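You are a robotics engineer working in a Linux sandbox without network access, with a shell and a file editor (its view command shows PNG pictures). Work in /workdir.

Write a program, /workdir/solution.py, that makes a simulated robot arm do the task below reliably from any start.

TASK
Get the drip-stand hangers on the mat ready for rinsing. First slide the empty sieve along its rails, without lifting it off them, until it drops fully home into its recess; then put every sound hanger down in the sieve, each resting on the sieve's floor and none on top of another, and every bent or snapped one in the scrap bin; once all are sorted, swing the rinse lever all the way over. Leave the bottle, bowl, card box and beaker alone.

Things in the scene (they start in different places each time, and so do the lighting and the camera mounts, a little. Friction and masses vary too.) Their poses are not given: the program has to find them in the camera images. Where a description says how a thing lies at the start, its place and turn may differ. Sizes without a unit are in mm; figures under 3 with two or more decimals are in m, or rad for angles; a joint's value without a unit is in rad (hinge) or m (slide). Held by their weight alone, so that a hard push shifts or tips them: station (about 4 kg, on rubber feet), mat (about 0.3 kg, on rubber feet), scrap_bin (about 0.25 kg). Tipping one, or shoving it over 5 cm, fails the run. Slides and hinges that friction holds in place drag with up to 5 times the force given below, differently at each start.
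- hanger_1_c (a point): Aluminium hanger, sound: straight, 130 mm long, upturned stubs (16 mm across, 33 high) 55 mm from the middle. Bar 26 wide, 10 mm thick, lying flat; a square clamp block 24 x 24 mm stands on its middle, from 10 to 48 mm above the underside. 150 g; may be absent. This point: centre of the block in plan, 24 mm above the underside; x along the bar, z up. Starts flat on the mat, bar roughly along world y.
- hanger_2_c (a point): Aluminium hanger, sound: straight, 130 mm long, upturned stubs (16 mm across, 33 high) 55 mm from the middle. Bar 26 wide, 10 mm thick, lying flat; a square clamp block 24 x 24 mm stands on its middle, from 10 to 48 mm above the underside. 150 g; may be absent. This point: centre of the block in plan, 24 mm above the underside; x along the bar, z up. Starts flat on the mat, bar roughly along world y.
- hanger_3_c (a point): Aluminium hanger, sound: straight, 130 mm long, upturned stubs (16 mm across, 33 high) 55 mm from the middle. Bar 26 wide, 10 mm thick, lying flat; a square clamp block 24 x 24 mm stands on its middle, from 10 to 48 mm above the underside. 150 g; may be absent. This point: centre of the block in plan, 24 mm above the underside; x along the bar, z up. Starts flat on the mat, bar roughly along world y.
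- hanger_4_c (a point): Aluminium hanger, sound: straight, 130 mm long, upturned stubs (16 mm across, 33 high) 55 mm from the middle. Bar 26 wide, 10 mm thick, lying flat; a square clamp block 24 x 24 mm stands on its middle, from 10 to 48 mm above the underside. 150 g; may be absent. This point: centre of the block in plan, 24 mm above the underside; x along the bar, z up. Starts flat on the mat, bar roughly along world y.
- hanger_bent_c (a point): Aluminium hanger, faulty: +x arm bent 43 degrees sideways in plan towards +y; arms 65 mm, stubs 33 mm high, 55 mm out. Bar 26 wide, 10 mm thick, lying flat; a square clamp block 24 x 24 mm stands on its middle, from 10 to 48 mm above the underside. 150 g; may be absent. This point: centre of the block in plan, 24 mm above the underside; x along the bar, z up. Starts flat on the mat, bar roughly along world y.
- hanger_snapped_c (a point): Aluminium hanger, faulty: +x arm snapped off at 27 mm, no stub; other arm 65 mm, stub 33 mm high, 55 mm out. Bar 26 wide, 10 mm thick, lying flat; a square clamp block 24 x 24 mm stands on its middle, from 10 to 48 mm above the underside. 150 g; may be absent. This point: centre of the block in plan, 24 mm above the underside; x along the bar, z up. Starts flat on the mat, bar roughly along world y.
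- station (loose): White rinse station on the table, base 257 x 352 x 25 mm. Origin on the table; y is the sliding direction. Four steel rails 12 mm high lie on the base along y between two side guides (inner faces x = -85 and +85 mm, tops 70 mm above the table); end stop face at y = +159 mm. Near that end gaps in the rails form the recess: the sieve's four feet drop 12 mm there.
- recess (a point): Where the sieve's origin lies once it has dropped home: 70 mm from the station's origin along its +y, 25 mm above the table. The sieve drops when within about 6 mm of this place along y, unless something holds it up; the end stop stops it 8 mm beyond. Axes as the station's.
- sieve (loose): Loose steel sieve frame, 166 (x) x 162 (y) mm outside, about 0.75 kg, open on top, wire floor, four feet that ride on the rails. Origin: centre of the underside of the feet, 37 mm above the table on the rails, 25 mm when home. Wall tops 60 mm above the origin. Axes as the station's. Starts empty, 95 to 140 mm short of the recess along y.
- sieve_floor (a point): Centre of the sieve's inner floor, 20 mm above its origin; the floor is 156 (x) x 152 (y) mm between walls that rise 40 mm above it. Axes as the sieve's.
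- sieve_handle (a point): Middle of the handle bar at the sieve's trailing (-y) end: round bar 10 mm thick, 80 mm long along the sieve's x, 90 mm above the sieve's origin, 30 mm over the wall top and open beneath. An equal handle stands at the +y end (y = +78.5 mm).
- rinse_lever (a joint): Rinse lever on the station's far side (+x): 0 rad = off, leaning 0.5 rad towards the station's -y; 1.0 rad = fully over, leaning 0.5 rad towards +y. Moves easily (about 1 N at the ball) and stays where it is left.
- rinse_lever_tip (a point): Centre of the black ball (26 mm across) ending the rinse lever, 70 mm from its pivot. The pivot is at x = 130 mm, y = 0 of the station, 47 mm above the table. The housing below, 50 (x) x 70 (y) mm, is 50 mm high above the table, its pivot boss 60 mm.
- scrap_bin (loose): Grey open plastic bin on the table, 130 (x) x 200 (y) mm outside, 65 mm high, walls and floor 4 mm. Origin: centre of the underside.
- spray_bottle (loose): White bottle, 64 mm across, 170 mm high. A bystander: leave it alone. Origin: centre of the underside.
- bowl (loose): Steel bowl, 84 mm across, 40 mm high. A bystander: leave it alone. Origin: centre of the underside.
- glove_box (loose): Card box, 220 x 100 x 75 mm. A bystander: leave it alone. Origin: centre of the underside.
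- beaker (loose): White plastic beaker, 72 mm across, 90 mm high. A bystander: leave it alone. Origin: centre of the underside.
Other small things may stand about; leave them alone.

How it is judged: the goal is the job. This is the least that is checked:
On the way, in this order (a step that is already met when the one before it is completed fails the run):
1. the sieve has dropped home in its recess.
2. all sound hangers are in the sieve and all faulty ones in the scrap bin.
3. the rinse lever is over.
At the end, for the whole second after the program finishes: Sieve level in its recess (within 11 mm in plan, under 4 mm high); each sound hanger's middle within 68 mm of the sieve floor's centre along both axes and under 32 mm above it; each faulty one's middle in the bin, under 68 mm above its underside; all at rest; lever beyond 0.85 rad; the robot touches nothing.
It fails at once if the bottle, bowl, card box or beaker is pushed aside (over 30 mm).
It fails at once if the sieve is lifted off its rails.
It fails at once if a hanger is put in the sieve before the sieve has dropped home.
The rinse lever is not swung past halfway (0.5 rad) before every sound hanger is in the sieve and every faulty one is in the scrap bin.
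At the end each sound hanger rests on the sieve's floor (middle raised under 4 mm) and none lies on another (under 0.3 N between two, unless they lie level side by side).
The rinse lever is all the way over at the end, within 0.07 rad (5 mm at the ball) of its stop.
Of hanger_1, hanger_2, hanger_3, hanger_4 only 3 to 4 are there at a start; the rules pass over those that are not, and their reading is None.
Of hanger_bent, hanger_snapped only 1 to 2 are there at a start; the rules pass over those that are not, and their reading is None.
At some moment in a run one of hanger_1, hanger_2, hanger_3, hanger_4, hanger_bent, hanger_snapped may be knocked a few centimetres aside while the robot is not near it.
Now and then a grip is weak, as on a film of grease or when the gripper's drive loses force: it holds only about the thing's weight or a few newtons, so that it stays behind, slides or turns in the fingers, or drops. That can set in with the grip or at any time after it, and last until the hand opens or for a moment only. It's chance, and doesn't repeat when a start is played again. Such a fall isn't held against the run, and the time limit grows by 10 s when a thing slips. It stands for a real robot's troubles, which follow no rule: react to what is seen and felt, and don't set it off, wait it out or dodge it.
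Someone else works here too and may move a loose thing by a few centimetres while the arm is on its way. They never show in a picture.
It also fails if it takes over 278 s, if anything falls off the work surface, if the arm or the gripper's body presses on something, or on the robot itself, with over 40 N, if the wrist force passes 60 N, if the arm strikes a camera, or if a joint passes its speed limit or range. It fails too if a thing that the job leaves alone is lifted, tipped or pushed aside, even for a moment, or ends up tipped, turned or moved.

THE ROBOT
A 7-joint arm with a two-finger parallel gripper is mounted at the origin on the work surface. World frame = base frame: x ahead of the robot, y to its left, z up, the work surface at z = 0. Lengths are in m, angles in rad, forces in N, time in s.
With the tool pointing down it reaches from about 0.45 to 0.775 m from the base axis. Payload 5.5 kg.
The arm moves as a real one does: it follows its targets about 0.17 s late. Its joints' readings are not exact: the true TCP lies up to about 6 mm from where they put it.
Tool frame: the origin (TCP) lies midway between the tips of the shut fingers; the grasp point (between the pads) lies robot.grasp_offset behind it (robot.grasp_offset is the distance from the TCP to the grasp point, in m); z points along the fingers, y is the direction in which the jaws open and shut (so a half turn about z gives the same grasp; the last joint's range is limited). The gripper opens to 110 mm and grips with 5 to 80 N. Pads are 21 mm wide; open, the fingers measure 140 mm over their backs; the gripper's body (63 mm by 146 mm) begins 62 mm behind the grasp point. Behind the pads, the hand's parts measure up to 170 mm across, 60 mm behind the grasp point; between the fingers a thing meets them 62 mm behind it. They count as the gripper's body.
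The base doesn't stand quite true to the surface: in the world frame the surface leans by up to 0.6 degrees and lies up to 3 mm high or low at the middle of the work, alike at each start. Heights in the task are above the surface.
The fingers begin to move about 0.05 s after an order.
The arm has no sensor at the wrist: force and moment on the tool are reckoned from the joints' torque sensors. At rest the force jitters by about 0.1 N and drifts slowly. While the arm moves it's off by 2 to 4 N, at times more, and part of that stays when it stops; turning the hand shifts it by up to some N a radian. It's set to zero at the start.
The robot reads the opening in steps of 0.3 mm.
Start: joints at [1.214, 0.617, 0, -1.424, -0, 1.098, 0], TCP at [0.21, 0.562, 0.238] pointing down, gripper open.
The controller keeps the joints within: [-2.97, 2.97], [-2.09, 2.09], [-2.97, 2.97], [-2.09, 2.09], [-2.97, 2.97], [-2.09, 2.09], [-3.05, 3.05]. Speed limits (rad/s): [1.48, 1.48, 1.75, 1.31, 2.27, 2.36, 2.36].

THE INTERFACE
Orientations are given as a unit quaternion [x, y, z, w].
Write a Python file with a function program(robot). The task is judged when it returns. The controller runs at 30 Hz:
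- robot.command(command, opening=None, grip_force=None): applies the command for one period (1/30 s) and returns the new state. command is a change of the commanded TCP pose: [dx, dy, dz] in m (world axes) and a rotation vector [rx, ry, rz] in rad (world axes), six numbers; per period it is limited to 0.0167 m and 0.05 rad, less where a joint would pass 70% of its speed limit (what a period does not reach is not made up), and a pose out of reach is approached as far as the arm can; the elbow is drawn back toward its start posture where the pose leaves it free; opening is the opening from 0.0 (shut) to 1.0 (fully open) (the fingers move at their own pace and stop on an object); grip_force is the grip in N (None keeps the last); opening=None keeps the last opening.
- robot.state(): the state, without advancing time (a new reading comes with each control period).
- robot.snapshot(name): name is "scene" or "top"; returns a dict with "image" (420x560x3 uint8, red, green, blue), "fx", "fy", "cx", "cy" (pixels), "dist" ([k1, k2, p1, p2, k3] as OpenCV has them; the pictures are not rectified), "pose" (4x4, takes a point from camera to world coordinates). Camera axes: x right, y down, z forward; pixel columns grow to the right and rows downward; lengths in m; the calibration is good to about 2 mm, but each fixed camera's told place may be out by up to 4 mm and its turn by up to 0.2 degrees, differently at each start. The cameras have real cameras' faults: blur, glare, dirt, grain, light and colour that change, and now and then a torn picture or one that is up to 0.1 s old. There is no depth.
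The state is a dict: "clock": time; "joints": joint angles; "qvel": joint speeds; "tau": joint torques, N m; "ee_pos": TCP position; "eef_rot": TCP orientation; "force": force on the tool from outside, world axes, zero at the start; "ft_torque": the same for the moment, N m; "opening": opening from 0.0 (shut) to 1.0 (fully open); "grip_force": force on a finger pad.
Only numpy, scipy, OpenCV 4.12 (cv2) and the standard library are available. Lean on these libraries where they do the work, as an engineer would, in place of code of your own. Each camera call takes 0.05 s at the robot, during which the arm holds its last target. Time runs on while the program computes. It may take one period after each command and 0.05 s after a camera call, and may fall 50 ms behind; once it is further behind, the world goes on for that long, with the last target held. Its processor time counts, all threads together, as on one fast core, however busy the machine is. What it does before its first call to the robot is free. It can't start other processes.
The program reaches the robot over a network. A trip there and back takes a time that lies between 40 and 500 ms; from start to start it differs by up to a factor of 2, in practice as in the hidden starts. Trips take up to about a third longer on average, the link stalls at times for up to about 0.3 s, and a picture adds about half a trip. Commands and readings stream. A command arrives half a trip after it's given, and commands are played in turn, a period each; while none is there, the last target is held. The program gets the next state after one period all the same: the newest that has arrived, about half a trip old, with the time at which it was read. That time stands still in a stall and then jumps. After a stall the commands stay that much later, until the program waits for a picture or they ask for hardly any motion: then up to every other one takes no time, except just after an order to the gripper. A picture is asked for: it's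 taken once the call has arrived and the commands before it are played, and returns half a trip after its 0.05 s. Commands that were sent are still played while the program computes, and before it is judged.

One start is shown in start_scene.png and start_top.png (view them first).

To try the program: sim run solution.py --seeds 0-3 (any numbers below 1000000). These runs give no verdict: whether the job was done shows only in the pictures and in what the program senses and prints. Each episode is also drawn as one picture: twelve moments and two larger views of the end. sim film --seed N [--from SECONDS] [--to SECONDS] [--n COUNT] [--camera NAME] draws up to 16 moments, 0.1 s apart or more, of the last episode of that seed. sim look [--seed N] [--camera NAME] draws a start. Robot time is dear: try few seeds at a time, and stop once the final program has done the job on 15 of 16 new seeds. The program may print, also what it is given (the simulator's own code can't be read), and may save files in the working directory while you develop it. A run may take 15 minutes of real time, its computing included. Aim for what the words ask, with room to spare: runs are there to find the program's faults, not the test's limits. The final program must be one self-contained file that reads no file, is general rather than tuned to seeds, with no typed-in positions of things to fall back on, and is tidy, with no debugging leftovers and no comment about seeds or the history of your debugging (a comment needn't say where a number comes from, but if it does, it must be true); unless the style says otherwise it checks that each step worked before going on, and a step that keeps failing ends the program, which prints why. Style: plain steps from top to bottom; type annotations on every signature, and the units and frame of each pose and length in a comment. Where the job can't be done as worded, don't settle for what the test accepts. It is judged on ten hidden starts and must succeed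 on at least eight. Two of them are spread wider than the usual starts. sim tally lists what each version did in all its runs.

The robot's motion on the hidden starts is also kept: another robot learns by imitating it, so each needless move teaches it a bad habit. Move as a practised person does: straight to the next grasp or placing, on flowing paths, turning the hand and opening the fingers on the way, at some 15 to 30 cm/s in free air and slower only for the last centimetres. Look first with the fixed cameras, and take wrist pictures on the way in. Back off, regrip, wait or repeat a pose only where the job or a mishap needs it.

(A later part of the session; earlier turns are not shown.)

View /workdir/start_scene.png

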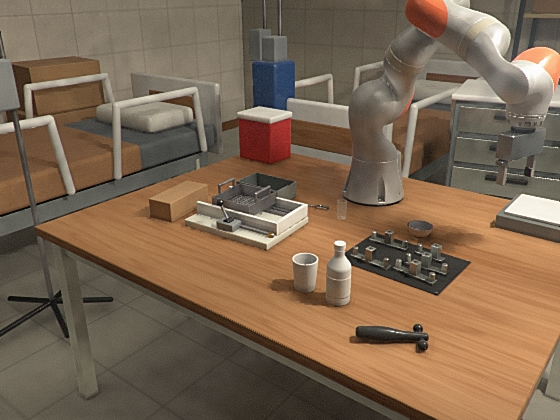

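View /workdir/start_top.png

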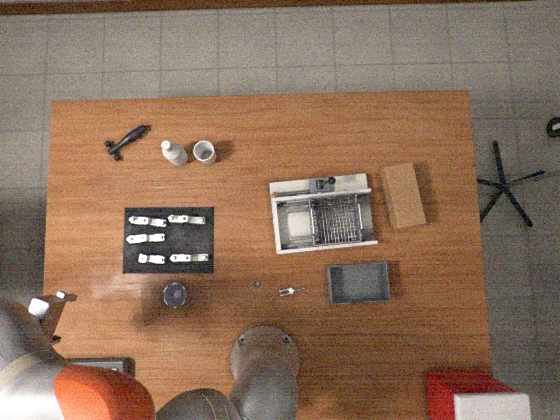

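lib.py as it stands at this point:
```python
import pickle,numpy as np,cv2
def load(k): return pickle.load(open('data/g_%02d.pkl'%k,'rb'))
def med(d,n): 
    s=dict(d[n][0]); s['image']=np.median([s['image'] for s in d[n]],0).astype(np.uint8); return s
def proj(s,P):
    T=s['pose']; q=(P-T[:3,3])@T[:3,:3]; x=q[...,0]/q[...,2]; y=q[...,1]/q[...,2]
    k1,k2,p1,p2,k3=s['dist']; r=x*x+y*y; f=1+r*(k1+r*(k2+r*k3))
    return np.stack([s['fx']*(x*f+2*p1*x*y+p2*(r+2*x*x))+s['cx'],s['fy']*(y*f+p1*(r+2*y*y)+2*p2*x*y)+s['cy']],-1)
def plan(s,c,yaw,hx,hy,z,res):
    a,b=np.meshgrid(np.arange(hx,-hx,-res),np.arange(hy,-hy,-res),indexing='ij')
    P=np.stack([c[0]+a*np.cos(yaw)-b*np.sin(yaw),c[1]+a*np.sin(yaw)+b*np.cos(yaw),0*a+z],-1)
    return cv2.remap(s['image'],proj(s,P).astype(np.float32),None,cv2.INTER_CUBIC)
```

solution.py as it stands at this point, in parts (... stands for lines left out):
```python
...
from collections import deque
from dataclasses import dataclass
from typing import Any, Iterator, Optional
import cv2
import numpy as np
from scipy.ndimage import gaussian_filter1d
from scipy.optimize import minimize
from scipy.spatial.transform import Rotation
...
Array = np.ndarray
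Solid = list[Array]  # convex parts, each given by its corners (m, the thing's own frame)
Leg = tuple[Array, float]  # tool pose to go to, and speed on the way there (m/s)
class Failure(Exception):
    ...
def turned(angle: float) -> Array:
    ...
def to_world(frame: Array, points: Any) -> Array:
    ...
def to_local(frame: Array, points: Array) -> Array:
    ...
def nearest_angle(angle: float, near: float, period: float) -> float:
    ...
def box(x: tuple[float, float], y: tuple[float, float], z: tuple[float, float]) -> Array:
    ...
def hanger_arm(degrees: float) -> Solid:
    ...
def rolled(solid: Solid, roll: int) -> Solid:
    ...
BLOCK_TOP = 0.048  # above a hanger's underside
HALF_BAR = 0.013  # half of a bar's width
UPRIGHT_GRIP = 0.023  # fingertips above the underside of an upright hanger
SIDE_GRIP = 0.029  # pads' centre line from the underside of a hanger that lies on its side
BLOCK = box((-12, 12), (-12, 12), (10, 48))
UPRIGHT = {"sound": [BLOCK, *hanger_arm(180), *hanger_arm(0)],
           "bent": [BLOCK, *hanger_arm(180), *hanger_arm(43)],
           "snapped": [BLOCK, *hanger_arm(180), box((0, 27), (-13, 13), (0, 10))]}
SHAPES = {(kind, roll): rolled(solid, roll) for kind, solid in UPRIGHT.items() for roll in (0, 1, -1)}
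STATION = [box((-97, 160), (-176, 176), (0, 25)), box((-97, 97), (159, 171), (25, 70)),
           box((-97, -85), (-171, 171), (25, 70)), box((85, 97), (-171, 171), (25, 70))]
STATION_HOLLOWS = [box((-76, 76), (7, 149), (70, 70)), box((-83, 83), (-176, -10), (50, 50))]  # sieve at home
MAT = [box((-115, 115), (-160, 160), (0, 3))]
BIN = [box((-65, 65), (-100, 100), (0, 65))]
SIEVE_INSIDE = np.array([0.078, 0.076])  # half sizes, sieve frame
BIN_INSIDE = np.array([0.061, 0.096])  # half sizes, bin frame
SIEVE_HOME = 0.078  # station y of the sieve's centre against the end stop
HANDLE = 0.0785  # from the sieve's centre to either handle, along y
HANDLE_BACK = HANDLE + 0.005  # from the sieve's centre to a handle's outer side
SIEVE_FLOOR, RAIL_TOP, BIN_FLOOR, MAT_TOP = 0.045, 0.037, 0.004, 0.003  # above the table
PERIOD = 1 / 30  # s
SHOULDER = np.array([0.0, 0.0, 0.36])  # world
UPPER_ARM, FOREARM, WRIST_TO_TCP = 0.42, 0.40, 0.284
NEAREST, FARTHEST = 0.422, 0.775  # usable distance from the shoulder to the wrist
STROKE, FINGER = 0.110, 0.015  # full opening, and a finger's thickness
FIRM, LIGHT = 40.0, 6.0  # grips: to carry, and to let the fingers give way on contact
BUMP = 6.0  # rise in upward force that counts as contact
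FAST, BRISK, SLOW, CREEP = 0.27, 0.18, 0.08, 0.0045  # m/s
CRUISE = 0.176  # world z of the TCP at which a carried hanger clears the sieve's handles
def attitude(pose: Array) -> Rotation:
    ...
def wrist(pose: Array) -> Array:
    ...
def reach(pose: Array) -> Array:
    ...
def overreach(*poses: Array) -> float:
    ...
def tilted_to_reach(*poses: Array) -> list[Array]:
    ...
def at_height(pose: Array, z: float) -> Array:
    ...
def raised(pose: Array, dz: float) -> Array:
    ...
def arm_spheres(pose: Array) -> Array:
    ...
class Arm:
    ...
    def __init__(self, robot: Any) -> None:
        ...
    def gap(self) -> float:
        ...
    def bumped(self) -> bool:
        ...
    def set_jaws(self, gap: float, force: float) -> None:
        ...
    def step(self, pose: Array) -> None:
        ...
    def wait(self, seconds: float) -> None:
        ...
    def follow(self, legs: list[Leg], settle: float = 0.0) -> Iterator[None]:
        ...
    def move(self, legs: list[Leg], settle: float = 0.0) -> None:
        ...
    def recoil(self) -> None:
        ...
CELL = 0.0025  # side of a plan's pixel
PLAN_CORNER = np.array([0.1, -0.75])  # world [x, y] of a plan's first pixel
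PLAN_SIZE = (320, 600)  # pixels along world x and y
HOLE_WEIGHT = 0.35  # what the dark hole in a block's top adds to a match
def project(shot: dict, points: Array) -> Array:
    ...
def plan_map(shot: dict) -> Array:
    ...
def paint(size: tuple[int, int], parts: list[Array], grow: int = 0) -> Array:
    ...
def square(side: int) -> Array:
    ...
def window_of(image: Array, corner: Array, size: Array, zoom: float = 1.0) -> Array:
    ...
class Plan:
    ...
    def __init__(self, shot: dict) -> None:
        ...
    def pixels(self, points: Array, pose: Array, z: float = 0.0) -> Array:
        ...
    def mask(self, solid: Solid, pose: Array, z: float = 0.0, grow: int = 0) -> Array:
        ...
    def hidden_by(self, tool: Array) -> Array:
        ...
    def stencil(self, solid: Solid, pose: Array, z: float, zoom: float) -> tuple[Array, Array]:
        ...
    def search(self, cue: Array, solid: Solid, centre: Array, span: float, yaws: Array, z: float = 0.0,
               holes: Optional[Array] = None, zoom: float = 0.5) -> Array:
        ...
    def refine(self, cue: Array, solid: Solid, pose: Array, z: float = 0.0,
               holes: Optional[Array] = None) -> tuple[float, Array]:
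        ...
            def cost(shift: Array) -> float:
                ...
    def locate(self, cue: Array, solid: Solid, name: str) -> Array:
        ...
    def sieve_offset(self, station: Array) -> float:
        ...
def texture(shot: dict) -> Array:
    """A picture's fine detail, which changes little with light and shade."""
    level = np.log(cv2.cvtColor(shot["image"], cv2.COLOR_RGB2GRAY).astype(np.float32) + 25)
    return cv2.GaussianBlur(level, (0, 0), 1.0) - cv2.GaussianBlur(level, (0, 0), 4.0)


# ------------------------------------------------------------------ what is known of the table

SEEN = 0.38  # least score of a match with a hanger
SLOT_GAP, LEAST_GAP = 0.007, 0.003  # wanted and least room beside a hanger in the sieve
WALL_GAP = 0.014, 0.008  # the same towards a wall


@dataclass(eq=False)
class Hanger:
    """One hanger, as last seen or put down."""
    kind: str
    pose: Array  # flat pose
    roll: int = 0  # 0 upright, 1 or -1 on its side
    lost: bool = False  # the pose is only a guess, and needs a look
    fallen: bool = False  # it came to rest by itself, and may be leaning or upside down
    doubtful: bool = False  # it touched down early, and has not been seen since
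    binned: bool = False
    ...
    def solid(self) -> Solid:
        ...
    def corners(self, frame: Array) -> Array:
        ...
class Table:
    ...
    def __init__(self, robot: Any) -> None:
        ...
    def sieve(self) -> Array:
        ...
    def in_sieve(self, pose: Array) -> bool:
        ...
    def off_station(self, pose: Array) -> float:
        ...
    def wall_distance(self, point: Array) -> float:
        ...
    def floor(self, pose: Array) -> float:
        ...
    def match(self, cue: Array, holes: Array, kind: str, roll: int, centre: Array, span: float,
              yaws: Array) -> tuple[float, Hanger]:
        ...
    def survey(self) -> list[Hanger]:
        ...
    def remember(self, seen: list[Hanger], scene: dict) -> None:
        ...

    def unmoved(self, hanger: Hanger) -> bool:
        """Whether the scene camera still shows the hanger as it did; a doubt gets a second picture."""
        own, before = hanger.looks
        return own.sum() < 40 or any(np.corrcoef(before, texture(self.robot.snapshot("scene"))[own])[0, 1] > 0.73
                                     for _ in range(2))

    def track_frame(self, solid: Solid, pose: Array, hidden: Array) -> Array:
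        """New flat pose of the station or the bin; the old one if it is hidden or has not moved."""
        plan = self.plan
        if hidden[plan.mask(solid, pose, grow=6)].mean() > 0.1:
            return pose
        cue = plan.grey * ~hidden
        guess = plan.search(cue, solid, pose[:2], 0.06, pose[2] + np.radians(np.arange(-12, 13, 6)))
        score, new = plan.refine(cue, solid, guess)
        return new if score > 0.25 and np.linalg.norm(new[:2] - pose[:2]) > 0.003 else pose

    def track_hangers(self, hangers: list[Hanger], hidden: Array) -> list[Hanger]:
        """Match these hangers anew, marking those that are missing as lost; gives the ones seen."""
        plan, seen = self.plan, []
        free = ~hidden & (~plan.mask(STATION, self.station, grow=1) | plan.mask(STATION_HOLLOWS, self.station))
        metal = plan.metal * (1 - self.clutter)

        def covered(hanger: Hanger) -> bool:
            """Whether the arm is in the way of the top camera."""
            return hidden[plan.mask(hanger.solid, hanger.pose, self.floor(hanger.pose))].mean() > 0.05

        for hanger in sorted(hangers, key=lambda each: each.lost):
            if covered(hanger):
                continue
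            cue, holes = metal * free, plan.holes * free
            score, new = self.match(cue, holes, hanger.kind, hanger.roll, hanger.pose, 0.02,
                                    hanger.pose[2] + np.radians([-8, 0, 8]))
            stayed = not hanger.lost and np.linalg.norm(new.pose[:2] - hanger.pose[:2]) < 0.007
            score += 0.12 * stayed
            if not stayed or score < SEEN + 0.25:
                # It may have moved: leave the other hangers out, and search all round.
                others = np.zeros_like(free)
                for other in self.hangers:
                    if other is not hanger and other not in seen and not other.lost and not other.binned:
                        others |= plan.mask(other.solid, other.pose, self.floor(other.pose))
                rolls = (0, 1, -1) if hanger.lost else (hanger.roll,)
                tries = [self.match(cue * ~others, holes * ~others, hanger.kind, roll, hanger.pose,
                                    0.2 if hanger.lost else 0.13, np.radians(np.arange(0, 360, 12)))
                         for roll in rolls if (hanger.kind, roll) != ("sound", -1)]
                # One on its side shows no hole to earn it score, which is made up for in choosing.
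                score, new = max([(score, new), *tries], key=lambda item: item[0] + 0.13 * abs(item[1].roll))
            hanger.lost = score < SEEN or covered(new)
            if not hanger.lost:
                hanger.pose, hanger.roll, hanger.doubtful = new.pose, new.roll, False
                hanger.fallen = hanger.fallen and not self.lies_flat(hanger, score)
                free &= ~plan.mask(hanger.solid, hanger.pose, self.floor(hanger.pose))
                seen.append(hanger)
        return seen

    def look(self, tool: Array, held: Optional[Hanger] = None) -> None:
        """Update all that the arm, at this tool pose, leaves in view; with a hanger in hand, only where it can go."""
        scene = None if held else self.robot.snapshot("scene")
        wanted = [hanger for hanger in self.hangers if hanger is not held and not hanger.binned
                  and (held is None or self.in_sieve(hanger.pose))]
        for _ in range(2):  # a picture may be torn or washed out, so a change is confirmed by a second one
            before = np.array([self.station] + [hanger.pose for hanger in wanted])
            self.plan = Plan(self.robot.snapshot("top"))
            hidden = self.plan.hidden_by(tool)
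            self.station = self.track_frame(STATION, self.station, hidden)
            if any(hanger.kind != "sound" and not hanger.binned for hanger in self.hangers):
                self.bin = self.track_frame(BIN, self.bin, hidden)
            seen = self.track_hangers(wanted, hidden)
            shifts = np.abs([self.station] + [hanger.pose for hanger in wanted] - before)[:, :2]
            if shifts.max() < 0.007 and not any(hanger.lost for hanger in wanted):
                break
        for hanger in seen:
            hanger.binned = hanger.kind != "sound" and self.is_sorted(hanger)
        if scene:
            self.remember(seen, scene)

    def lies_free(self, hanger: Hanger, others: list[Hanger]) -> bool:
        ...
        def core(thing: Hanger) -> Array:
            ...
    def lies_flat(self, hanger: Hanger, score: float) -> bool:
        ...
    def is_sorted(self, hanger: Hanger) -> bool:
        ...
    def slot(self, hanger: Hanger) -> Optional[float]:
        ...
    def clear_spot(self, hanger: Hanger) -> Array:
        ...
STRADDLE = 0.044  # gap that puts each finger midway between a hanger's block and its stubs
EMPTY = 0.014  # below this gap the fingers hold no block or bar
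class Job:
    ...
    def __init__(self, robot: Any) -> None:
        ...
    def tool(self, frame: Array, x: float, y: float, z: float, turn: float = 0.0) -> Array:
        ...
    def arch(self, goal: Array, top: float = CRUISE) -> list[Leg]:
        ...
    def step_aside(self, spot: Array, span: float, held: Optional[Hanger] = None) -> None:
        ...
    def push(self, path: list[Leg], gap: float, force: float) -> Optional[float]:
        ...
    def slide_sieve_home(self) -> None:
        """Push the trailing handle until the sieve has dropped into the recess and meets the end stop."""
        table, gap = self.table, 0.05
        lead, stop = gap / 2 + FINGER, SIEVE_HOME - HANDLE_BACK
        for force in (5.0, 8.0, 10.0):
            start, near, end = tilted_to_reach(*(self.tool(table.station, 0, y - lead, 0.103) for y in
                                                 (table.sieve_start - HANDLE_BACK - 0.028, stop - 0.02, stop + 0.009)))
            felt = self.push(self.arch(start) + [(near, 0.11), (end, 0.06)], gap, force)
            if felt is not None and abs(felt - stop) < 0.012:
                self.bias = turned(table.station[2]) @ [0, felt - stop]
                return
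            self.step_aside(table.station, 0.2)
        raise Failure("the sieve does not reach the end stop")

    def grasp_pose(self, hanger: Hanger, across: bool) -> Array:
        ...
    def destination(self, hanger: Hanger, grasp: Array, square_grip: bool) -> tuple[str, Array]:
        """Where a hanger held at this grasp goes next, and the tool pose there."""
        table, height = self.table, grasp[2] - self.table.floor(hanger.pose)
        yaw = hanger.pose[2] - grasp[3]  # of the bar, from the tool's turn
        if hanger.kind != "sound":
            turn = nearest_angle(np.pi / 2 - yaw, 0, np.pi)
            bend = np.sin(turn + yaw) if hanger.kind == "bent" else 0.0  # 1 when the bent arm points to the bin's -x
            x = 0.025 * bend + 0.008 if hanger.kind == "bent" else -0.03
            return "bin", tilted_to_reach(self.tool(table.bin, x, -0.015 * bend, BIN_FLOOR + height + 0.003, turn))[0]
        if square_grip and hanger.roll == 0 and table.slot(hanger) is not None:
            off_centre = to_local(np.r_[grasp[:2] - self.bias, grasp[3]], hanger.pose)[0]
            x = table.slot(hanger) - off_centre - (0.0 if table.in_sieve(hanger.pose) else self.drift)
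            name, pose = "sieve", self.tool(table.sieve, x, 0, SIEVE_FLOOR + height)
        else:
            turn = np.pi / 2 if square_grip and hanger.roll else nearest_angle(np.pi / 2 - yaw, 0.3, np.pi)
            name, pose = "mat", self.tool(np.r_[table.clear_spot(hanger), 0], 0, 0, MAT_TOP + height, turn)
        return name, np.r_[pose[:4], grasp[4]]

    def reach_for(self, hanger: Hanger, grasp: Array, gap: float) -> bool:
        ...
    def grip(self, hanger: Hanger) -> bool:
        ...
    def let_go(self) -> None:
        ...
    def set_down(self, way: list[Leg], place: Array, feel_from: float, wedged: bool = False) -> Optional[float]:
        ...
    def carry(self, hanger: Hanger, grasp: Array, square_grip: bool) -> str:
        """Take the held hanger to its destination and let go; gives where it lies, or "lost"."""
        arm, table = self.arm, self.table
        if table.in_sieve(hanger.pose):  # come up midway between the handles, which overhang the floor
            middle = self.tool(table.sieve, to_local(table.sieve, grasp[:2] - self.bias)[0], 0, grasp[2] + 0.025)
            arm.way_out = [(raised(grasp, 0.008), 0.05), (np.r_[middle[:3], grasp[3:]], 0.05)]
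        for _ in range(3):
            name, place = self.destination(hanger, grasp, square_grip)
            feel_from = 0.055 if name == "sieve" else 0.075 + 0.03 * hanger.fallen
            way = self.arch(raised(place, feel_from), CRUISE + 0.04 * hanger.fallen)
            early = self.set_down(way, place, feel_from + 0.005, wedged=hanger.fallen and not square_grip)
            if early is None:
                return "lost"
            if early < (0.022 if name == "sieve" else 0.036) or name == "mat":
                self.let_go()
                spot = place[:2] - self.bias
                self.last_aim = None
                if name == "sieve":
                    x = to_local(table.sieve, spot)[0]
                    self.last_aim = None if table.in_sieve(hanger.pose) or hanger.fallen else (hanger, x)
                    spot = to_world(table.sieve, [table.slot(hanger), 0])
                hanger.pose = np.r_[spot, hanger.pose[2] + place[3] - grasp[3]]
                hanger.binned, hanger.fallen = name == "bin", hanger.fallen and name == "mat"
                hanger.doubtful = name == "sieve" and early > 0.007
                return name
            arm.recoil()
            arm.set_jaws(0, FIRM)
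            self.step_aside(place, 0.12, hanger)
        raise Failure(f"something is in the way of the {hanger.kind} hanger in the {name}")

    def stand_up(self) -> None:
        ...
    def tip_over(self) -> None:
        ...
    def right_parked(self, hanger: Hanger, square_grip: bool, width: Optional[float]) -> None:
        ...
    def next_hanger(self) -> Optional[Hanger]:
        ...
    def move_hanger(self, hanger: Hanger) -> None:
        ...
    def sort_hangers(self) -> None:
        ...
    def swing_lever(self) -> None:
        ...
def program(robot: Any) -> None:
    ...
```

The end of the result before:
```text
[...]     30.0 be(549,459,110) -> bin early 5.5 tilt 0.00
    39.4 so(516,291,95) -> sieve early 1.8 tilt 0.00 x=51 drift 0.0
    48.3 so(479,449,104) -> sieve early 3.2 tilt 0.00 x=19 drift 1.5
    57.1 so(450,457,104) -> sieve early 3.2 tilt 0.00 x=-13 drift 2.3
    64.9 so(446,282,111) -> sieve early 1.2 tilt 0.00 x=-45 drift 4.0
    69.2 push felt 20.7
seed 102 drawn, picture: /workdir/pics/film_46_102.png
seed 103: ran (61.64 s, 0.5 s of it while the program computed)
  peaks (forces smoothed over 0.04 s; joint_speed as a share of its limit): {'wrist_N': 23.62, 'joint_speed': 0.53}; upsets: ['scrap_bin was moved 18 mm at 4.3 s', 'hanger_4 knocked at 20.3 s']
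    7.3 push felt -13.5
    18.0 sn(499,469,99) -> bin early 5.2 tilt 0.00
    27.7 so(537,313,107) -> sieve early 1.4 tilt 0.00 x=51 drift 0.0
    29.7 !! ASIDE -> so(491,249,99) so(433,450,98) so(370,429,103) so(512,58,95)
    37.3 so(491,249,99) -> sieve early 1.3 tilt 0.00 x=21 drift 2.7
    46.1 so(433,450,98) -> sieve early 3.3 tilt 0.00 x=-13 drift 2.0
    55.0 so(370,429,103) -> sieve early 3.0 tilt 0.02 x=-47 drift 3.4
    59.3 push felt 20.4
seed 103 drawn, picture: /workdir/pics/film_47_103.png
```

```bash
cd /workdir && python3 - <<'E'
s=open('solution.py').read()
def rep(a,b):
    global s
    assert s.count(a)==1,(a,s.count(a))
    s=s.replace(a,b)
rep('''        for force in (5.0, 8.0, 10.0):
            start, near''','''        # A stop that also holds against a firmer push is believed a little farther from where it was seen.
        for force, tolerance in ((5.0, 0.012), (8.0, 0.015), (10.0, 0.015)):
            start, near''')
rep("abs(felt - stop) < 0.012:","abs(felt - stop) < tolerance:")
open('solution.py','w').write(s)
E
sim run solution.py --seeds 200-203
```

View /workdir/pics/film_46_102.png

```text
seed 200: ran (61.46 s, 0.57 s of it while the program computed)
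  peaks (forces smoothed over 0.04 s; joint_speed as a share of its limit): {'wrist_N': 18.27, 'joint_speed': 0.53}
seed 201: ran (58.88 s, 0.82 s of it while the program computed)
  peaks (forces smoothed over 0.04 s; joint_speed as a share of its limit): {'wrist_N': 17.25, 'joint_speed': 0.53}; upsets: ['hanger_3 knocked at 9.4 s']
seed 202: ran (61.36 s, 0.62 s of it while the program computed)
  peaks (forces smoothed over 0.04 s; joint_speed as a share of its limit): {'wrist_N': 21.82, 'joint_speed': 0.53}; upsets: ['hanger_2 knocked at 29.3 s']
seed 203: ran (81.83 s, 0.89 s of it while the program computed)
  peaks (forces smoothed over 0.04 s; joint_speed as a share of its limit): {'wrist_N': 19.1, 'joint_speed': 0.53}; upsets: ['hanger_snapped knocked at 14.2 s', 'scrap_bin was moved 23 mm at 16.2 s']
seed 200 drawn, picture: /workdir/pics/film_51_200.png
seed 201 drawn, picture: /workdir/pics/film_51_201.png
seed 202 drawn, picture: /workdir/pics/film_51_202.png
seed 203 drawn, picture: /workdir/pics/film_51_203.png
4 run
```

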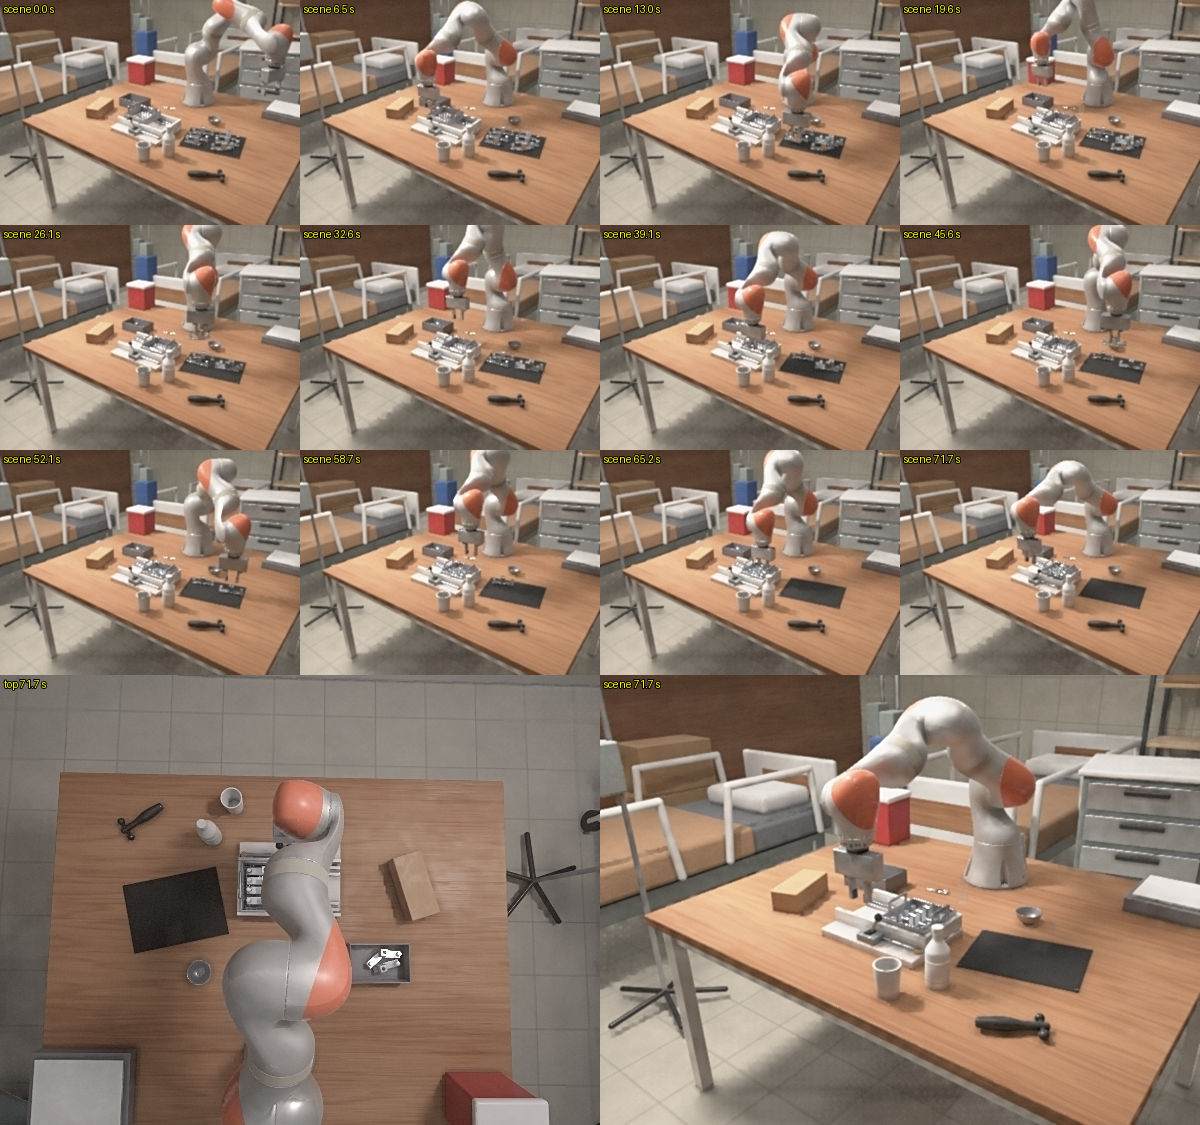

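```bash
cd /workdir && cat > ends.py <<'E'
import sys,glob,cv2,numpy as np
rows=[]
for s in sys.argv[1:]:
    f=max(glob.glob(f'pics/film_*_{s}.png'),key=lambda p:int(p.split('_')[1]))
    im=cv2.imread(f)
    a=cv2.resize(im[790:1030,90:470],None,fx=1.6,fy=1.6,interpolation=cv2.INTER_CUBIC)
    b=cv2.resize(im[850:1004,780:1100],None,fx=2.5,fy=2.5,interpolation=cv2.INTER_CUBIC)[:384]
    r=np.hstack([a,b]); cv2.putText(r,s,(5,25),0,.9,(0,255,255),2); rows.append(r)
cv2.imwrite('a.png',np.vstack(rows))
E
python3 ends.py 200 201 202 203
```

View /workdir/a.png

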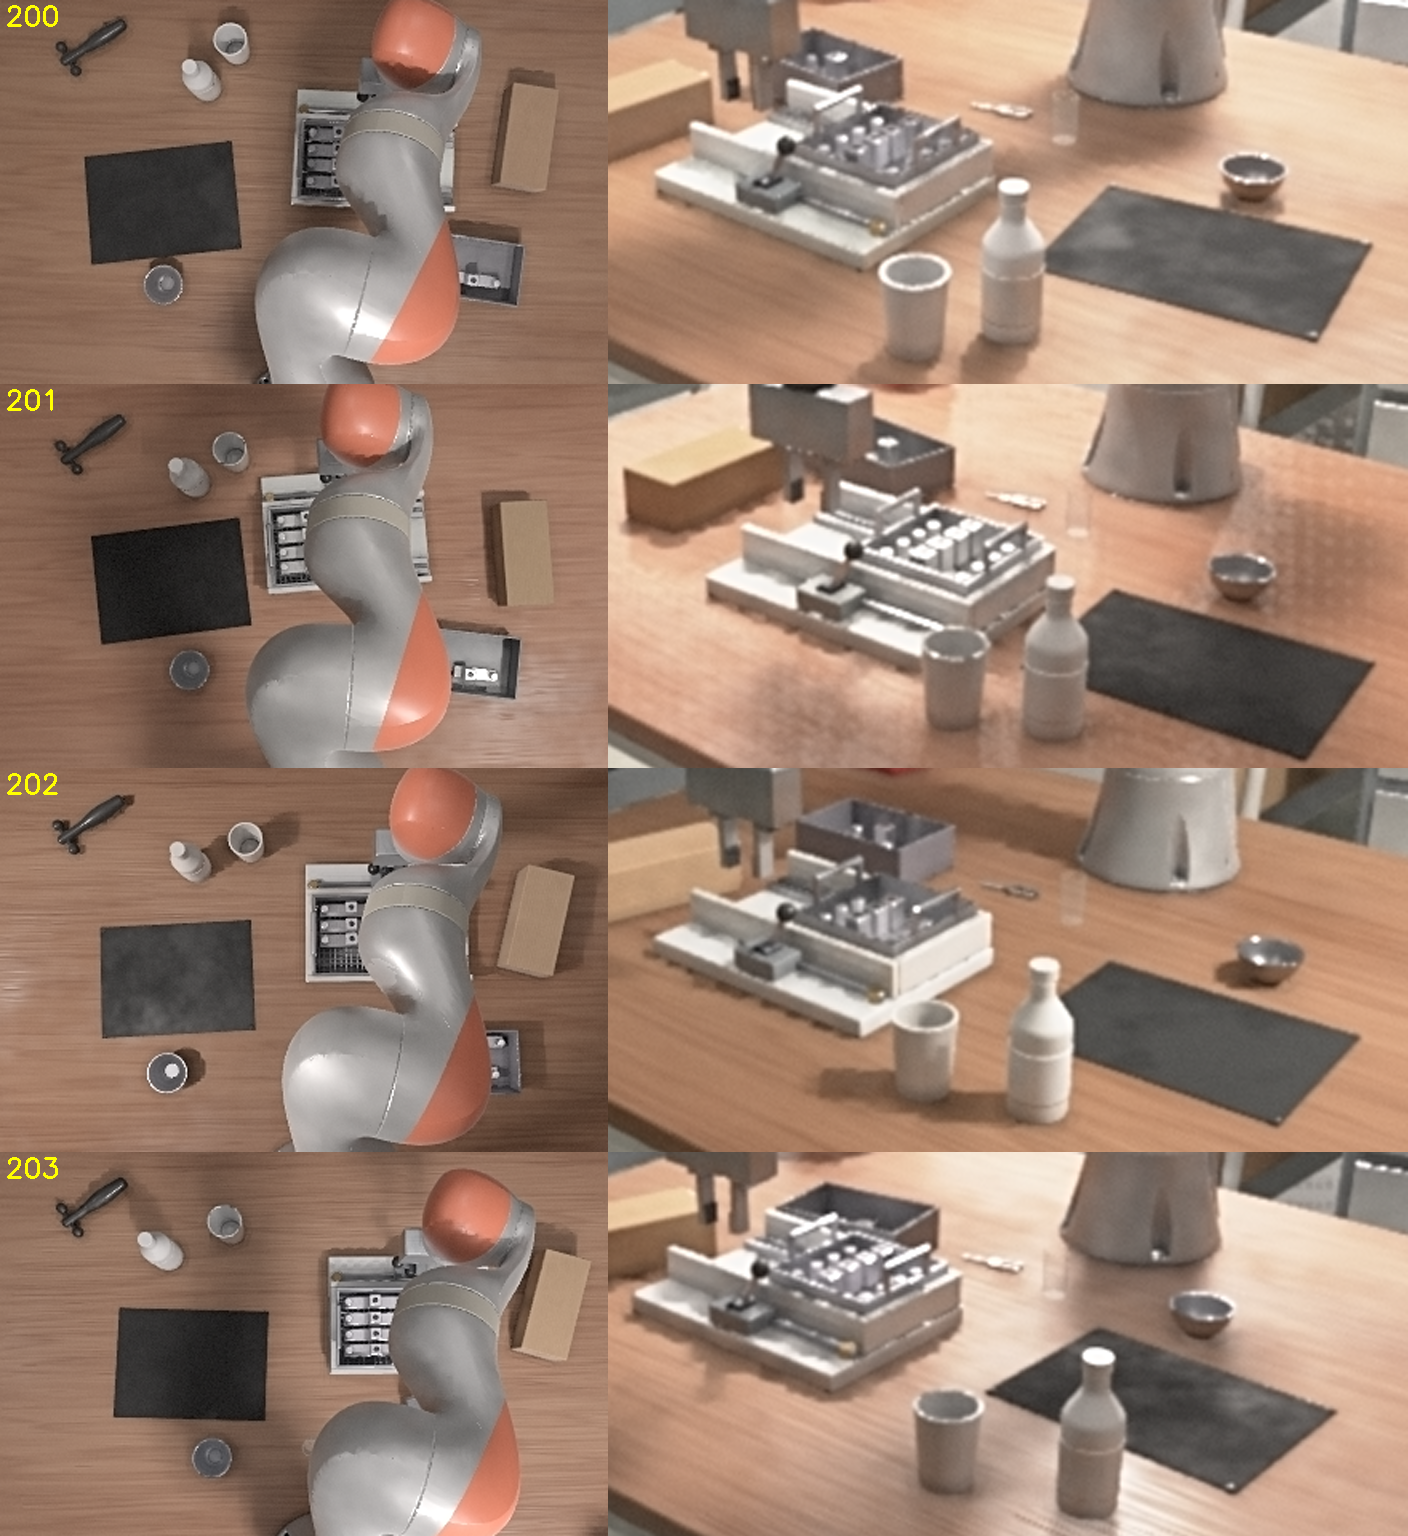

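View /workdir/pics/film_51_203.png

```bash
cd /workdir && sim film --seed 203 --from 8 --to 53 --n 16 --camera top
```

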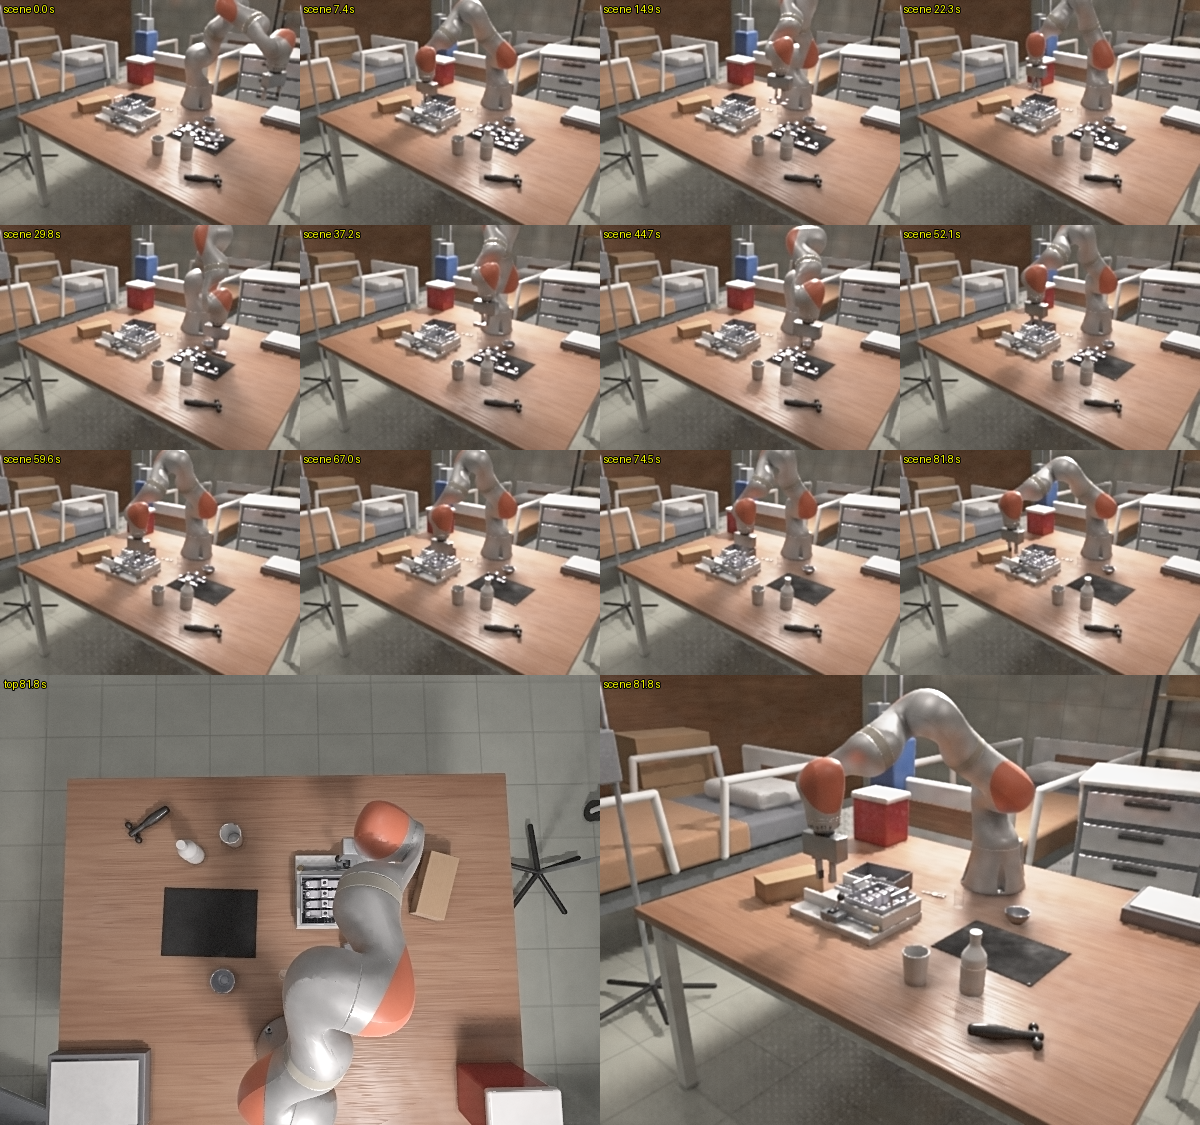

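```text
picture: /workdir/pics/part_2_203.png
```

View /workdir/pics/part_2_203.png

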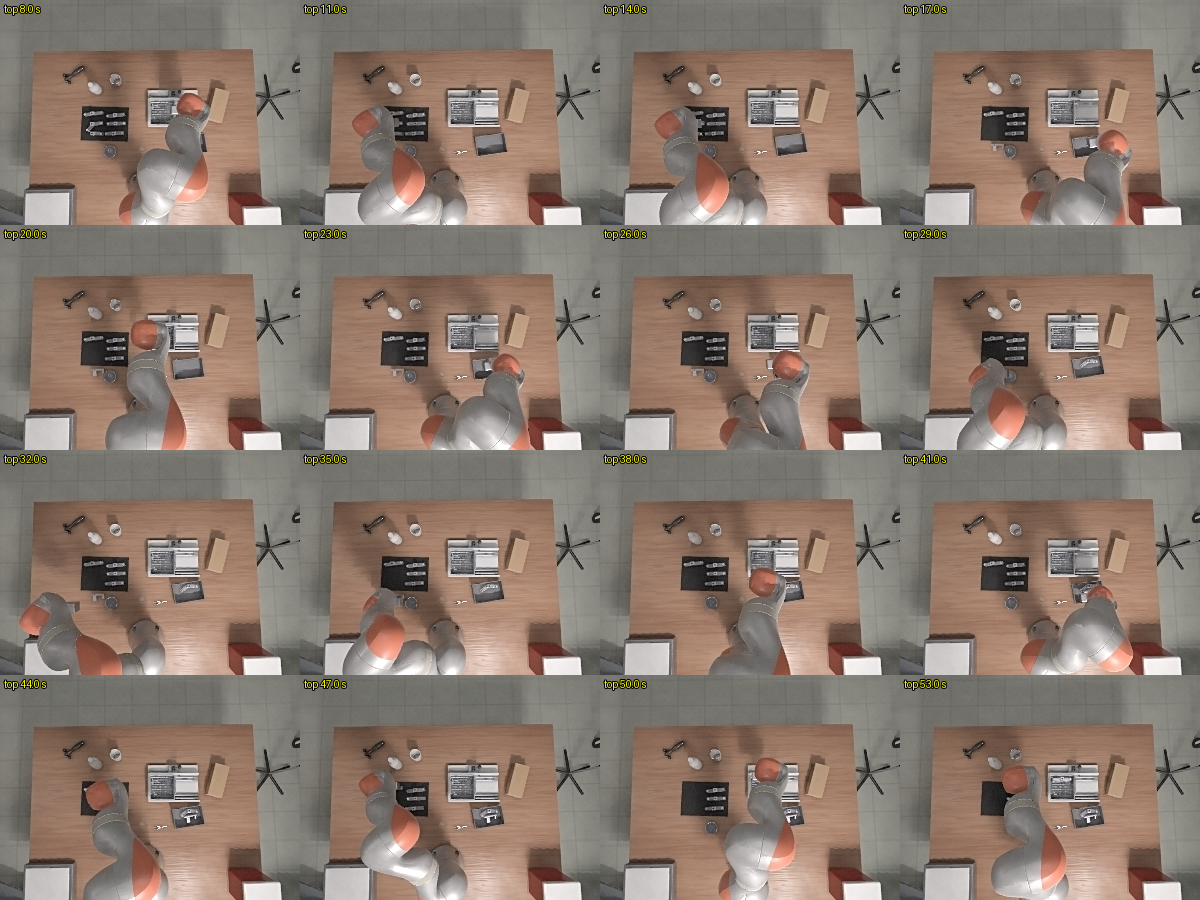

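```bash
cd /workdir && cat off.py; python3 off.py 2>&1 | tail -40; ls runs
```

```text
import pickle,numpy as np,cv2,time,solution as S
from lib import load
class Fake:
    def __init__(s,top,scene): s.p={'top':list(top),'scene':list(scene)}
    def snapshot(s,n): return s.p[n].pop(0) if len(s.p[n])>1 else s.p[n][0]
def draw(t,hidden=None):
    p=t.plan; z=2.; im=cv2.cvtColor(S.window_of((p.light*110).clip(0,255).astype(np.uint8),(0,0),np.array(S.PLAN_SIZE)*z,z),cv2.COLOR_GRAY2BGR)
    def o(sol,pose,h,c):
        m,k=p.stencil(sol,pose,h,z); cv2.drawContours(im,cv2.findContours(m,cv2.RETR_EXTERNAL,1,offset=tuple(map(int,k)))[0],-1,c,1)
    o(S.STATION,t.station,0,(255,255,0)); o(S.BIN,t.bin,0,(255,255,0))
    for h in t.hangers: o(h.solid,h.pose,t.floor(h.pose),(0,0,255) if h.lost else (0,255,0) if h.kind=='sound' else (255,0,255))
    if hidden is not None: cv2.drawContours(im,cv2.findContours(cv2.resize(hidden.astype(np.uint8),None,fx=z,fy=z),cv2.RETR_EXTERNAL,1)[0],-1,(0,200,255),1)
    if hidden is None: o([S.box((-83,83),(t.sieve_start*1000-81,t.sieve_start*1000+81),(97,97))],t.station,0,(0,200,255))
    return np.ascontiguousarray(im[200:1060,60:560].transpose(1,0,2)[::-1,::-1])
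def sheet(T,n,name,f=1):
    T=T+[T[0]*0]*(-len(T)%n); cv2.imwrite(name,cv2.resize(np.vstack([np.hstack(T[i:i+n]) for i in range(0,len(T),n)]),None,fx=f,fy=f,interpolation=cv2.INTER_AREA))
if __name__=='__main__':
    T=[]; m0=S.Table.match; sc=[]
    def m(*a): r=m0(*a); sc.append(r); return r
    S.Table.match=m
    for k in range(16):
        d=load(k)
        for tops in [d['top']]+[[x] for x in d['top']]:
            sc.clear(); t0=time.time()
            try: t=S.Table(Fake(tops,d['scene']))
            except S.Failure as e: print(k,e); continue
            acc=[s for s,h in sc if h in t.hangers]
            print(k,'%.2f'%(time.time()-t0),round(t.sieve_start*1000),' '.join('%s%+d:%.2f'%(h.kind[:2],np.sign(h.pose[2]),s) for h,s in zip(t.hangers,acc)),'| rest',[round(float(s),2) for s,h in sc[-1:] if len(t.hangers)<6 and h not in t.hangers])
            if len(tops)>1: T.append(draw(t))
    sheet(T,4,'a.png',.58)
8 0.37 -30 so+1:0.94 be+1:0.89 so+1:0.89 so+1:0.90 so+1:0.88 sn+1:0.93 | rest []
8 0.48 -30 so+1:0.94 be+1:0.89 so+1:0.89 so+1:0.90 so+1:0.88 sn+1:0.93 | rest []
8 0.52 -30 so+1:0.94 so+1:0.90 so+1:0.90 be+1:0.89 so+1:0.88 sn+1:0.93 | rest []
8 0.37 -30 so+1:0.93 be+1:0.90 so+1:0.89 so+1:0.90 so+1:0.88 sn+1:0.94 | rest []
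8 0.35 -30 so+1:0.93 be+1:0.90 so+1:0.90 so+1:0.90 so+1:0.88 sn+1:0.93 | rest []
9 0.31 -28 be+1:0.93 so+1:0.92 so+1:0.94 so+1:0.94 so+1:0.77 sn+1:0.69 | rest []
9 0.32 -29 be+1:0.92 so+1:0.91 so+1:0.94 so+1:0.94 so+1:0.77 sn+1:0.69 | rest []
9 0.36 -28 so+1:0.93 so+1:0.91 so+1:0.93 be+1:0.91 so+1:0.82 sn+1:0.83 | rest []
9 0.33 -29 so+1:0.96 so+1:0.91 be+1:0.90 so+1:0.81 so+1:0.71 sn+1:0.57 | rest []
9 0.34 -29 so+1:0.95 so+1:0.93 be+1:0.89 so+1:0.80 so+1:0.70 sn+1:0.59 | rest []
10 0.34 -62 so+1:0.96 be+1:0.94 so+1:0.88 so+1:0.94 so+1:0.95 | rest [0.28]
10 0.38 -63 so+1:0.95 so+1:0.95 be+1:0.94 so+1:0.94 so+1:0.87 | rest [0.29]
10 0.39 -63 so+1:0.99 be+1:0.98 so+1:0.96 so+1:0.93 so+1:0.88 | rest [0.27]
10 0.40 -62 so+1:0.96 be+1:0.94 so+1:0.94 so+1:0.87 so+1:0.95 | rest [0.27]
10 0.41 -63 so+1:0.96 be+1:0.94 so+1:0.88 so+1:0.93 so+1:0.96 | rest [0.29]
11 0.34 -27 be+1:1.00 so+1:0.95 so+1:0.85 so+1:0.91 | rest [0.24]
11 0.33 -27 be+1:1.00 so+1:0.95 so+1:0.89 so+1:0.91 | rest [0.26]
11 0.40 -28 be+1:1.00 so+1:0.84 so+1:0.90 so+1:0.89 | rest [0.29]
11 0.31 -27 be+1:1.02 so+1:0.94 so+1:0.91 so+1:0.87 | rest [0.25]
11 0.33 -27 be+1:0.97 so+1:0.94 so+1:0.90 so+1:0.94 | rest [0.22]
12 0.36 -60 so+1:0.97 so+1:1.00 so+1:0.94 sn+1:0.98 | rest [0.09]
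12 0.37 -60 so+1:0.97 so+1:1.00 so+1:0.94 sn+1:0.98 | rest [0.09]
12 0.68 -60 so+1:0.98 so+1:1.01 so+1:0.96 sn+1:0.99 | rest [0.17]
12 0.50 -60 so+1:0.95 so+1:0.99 so+1:0.91 sn+1:0.96 | rest [0.21]
12 0.49 -59 so+1:1.00 so+1:1.02 so+1:0.98 sn+1:0.99 | rest [0.09]
13 0.41 -27 so+1:0.93 be+1:0.92 so+1:0.82 so+1:0.87 so+1:0.80 | rest [0.22]
13 0.36 -27 so+1:0.93 be+1:0.92 so+1:0.87 so+1:0.81 so+1:0.79 | rest [0.33]
13 0.39 -27 be+1:0.92 so+1:0.92 so+1:0.81 so+1:0.86 so+1:0.79 | rest [0.31]
13 0.66 -27 so+1:0.93 be+1:0.92 so+1:0.81 so+1:0.87 so+1:0.79 | rest [0.29]
13 0.42 -27 be+1:0.89 so+1:0.87 so+1:0.70 so+1:0.61 so+1:0.61 | rest [0.34]
14 0.54 -68 so+1:0.92 so+1:0.91 so+1:0.89 sn+1:0.93 | rest [0.11]
14 0.51 -68 so+1:0.92 so+1:0.91 so+1:0.89 sn+1:0.95 | rest [0.12]
14 0.66 -68 so+1:0.91 so+1:0.91 so+1:0.89 sn+1:0.94 | rest [0.11]
14 0.64 -68 so+1:0.92 so+1:0.91 so+1:0.88 sn+1:0.93 | rest [0.12]
14 0.52 -68 so+1:0.91 so+1:0.91 so+1:0.89 sn+1:0.95 | rest [0.12]
15 0.71 -25 so+1:0.90 so+1:0.88 so+1:0.96 so+1:0.96 sn+1:0.94 | rest [0.17]
15 0.72 -25 so+1:0.90 so+1:0.89 so+1:0.97 so+1:0.95 sn+1:0.95 | rest [0.18]
15 0.34 -25 so+1:0.90 so+1:0.88 so+1:0.96 so+1:0.96 sn+1:0.94 | rest [0.17]
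15 0.29 -25 so+1:0.89 so+1:0.88 so+1:0.96 so+1:0.96 sn+1:0.94 | rest [0.24]
15 0.29 -25 so+1:0.90 so+1:0.88 so+1:0.96 so+1:0.96 sn+1:0.94 | rest [0.21]
0.pkl
101.pkl
102.pkl
103.pkl
13.pkl
20.pkl
20b.pkl
21.pkl
22.pkl
3.pkl
4.pkl
6.pkl
8.pkl
```

```bash
cd /workdir && cp solution.py sol_prev.py && python3 - <<'E'
s=open('solution.py').read()
def rep(a,b):
    global s
    assert s.count(a)==1,(a,s.count(a))
    s=s.replace(a,b)
rep('''    doubtful: bool = False  # it touched down early, and has not been seen since
''','''    doubtful: bool = False  # it touched down early or went to the bin, and no picture has checked on it since
''')
rep('''    def track_frame(self, solid: Solid, pose: Array, hidden: Array) -> Array:
        """New flat pose of the station or the bin; the old one if it is hidden or has not moved."""
        plan = self.plan
        if hidden[plan.mask(solid, pose, grow=6)].mean() > 0.1:
            return pose
        cue = plan.grey * ~hidden
''','''    def in_view(self, solid: Solid, pose: Array, hidden: Array) -> bool:
        """Whether the arm leaves nearly all of the station or the bin, at this flat pose, in view."""
        return hidden[self.plan.mask(solid, pose, grow=6)].mean() <= 0.1

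    def track_frame(self, solid: Solid, pose: Array, hidden: Array) -> Array:
        """New flat pose of the station or the bin; the old one if it has not moved."""
        plan = self.plan
        cue = plan.grey * ~hidden
''')
rep('''    def track_hangers(self''','''    def track_bin(self, hidden: Array) -> None:
        """Follow the bin while it is in use, and check that what was last let go there went inside it."""
        pending = [each for each in self.hangers if each.kind != "sound" and (each.doubtful or not each.binned)]
        if pending and self.in_view(BIN, self.bin, hidden):
            self.bin = self.track_frame(BIN, self.bin, hidden)
            for hanger in (each for each in pending if each.binned):
                missed = bool(np.any(np.abs(to_local(self.bin, hanger.pose)) > BIN_INSIDE + 0.004))
                hanger.binned, hanger.lost, hanger.fallen, hanger.doubtful = not missed, missed, missed, False

    def track_hangers(self''')
rep('''            self.station = self.track_frame(STATION, self.station, hidden)
            if any(hanger.kind != "sound" and not hanger.binned for hanger in self.hangers):
                self.bin = self.track_frame(BIN, self.bin, hidden)
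''','''            if self.in_view(STATION, self.station, hidden):
                self.station = self.track_frame(STATION, self.station, hidden)
            self.track_bin(hidden)
''')
rep('''            x = 0.025 * bend + 0.008 if hanger.kind == "bent" else -0.03
''','''            shared = sum(each.kind != "sound" for each in table.hangers) > 1  # else it gets the middle of the bin
            x = 0.018 * bend + shared * (0.015 if hanger.kind == "bent" else -0.03)
''')
rep('''hanger.doubtful = name == "sieve" and early > 0.007''','''hanger.doubtful = name == "bin" or (name == "sieve" and early > 0.007)''')
open('solution.py','w').write(s)
E
awk 'length>120{print FILENAME": "FNR": "length}' solution.py; grep -n "track_frame" *.py | grep -v "^sol"; sim tally | tail -4
python3 - <<'E'
import pickle,numpy as np,solution as S
from lib import load
from off import Fake
for k in range(16):
    d=load(k); t=S.Table(Fake(d['top'],d['scene']))
    print(k,np.round(t.bin,3),[ round(float(S.overreach(*S.tilted_to_reach(np.r_[S.to_world(t.bin,[x,0]),.03,t.bin[2],0]))),3) for x in (-.03,0,.03)],[round(float(S.tilted_to_reach(np.r_[S.to_world(t.bin,[x,0]),.03,t.bin[2],0])[0][4]),2) for x in (-.03,0,.03)])
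E
```

```text
version 23, dev_102.py: 1 runs, on seeds 102; peak wrist force 17 N, highest fall 2 mm, largest shift of a thing to be left alone 0 mm
version 24, dev_103.py: 1 runs, on seeds 103; peak wrist force 24 N, highest fall 5 mm, largest shift of a thing to be left alone 0 mm
version 25, solution.py: 4 runs, on seeds 200-203; peak wrist force 22 N, highest fall 5 mm, largest shift of a thing to be left alone 13 mm
The program as it stands hasn't run.
0 [ 0.296 -0.319  0.115] [0.0, 0.0, 0.0] [0.02, 0.0, 0.0]
1 [ 0.353 -0.402  0.079] [0.0, 0.0, 0.0] [0.0, 0.0, 0.0]
2 [ 0.401 -0.41  -0.052] [0.0, 0.0, 0.0] [0.0, 0.0, 0.0]
3 [ 0.355 -0.262  0.077] [0.0, 0.0, 0.0] [0.02, 0.0, 0.0]
4 [ 0.343 -0.396 -0.104] [0.0, 0.0, 0.0] [0.0, 0.0, 0.0]
5 [ 0.373 -0.228  0.009] [0.0, 0.0, 0.0] [0.04, 0.0, 0.0]
6 [ 0.414 -0.374 -0.128] [0.0, 0.0, 0.0] [0.0, 0.0, 0.0]
7 [ 0.35  -0.371 -0.122] [0.0, 0.0, 0.0] [0.0, 0.0, 0.0]
8 [ 0.323 -0.368  0.012] [0.0, 0.0, 0.0] [0.0, 0.0, 0.0]
9 [ 0.324 -0.305 -0.057] [0.0, 0.0, 0.0] [0.0, 0.0, 0.0]
10 [ 0.279 -0.352  0.028] [0.0, 0.0, 0.0] [0.0, 0.0, 0.0]
11 [ 0.348 -0.35  -0.047] [0.0, 0.0, 0.0] [0.0, 0.0, 0.0]
12 [ 0.424 -0.358  0.072] [0.0, 0.0, 0.0] [0.0, 0.0, 0.0]
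13 [ 0.291 -0.335  0.069] [0.0, 0.0, 0.0] [0.0, 0.0, 0.0]
14 [ 0.354 -0.42   0.029] [0.0, 0.0, 0.0] [0.0, 0.0, 0.0]
15 [ 0.346 -0.418  0.116] [0.0, 0.0, 0.0] [0.0, 0.0, 0.0]
```

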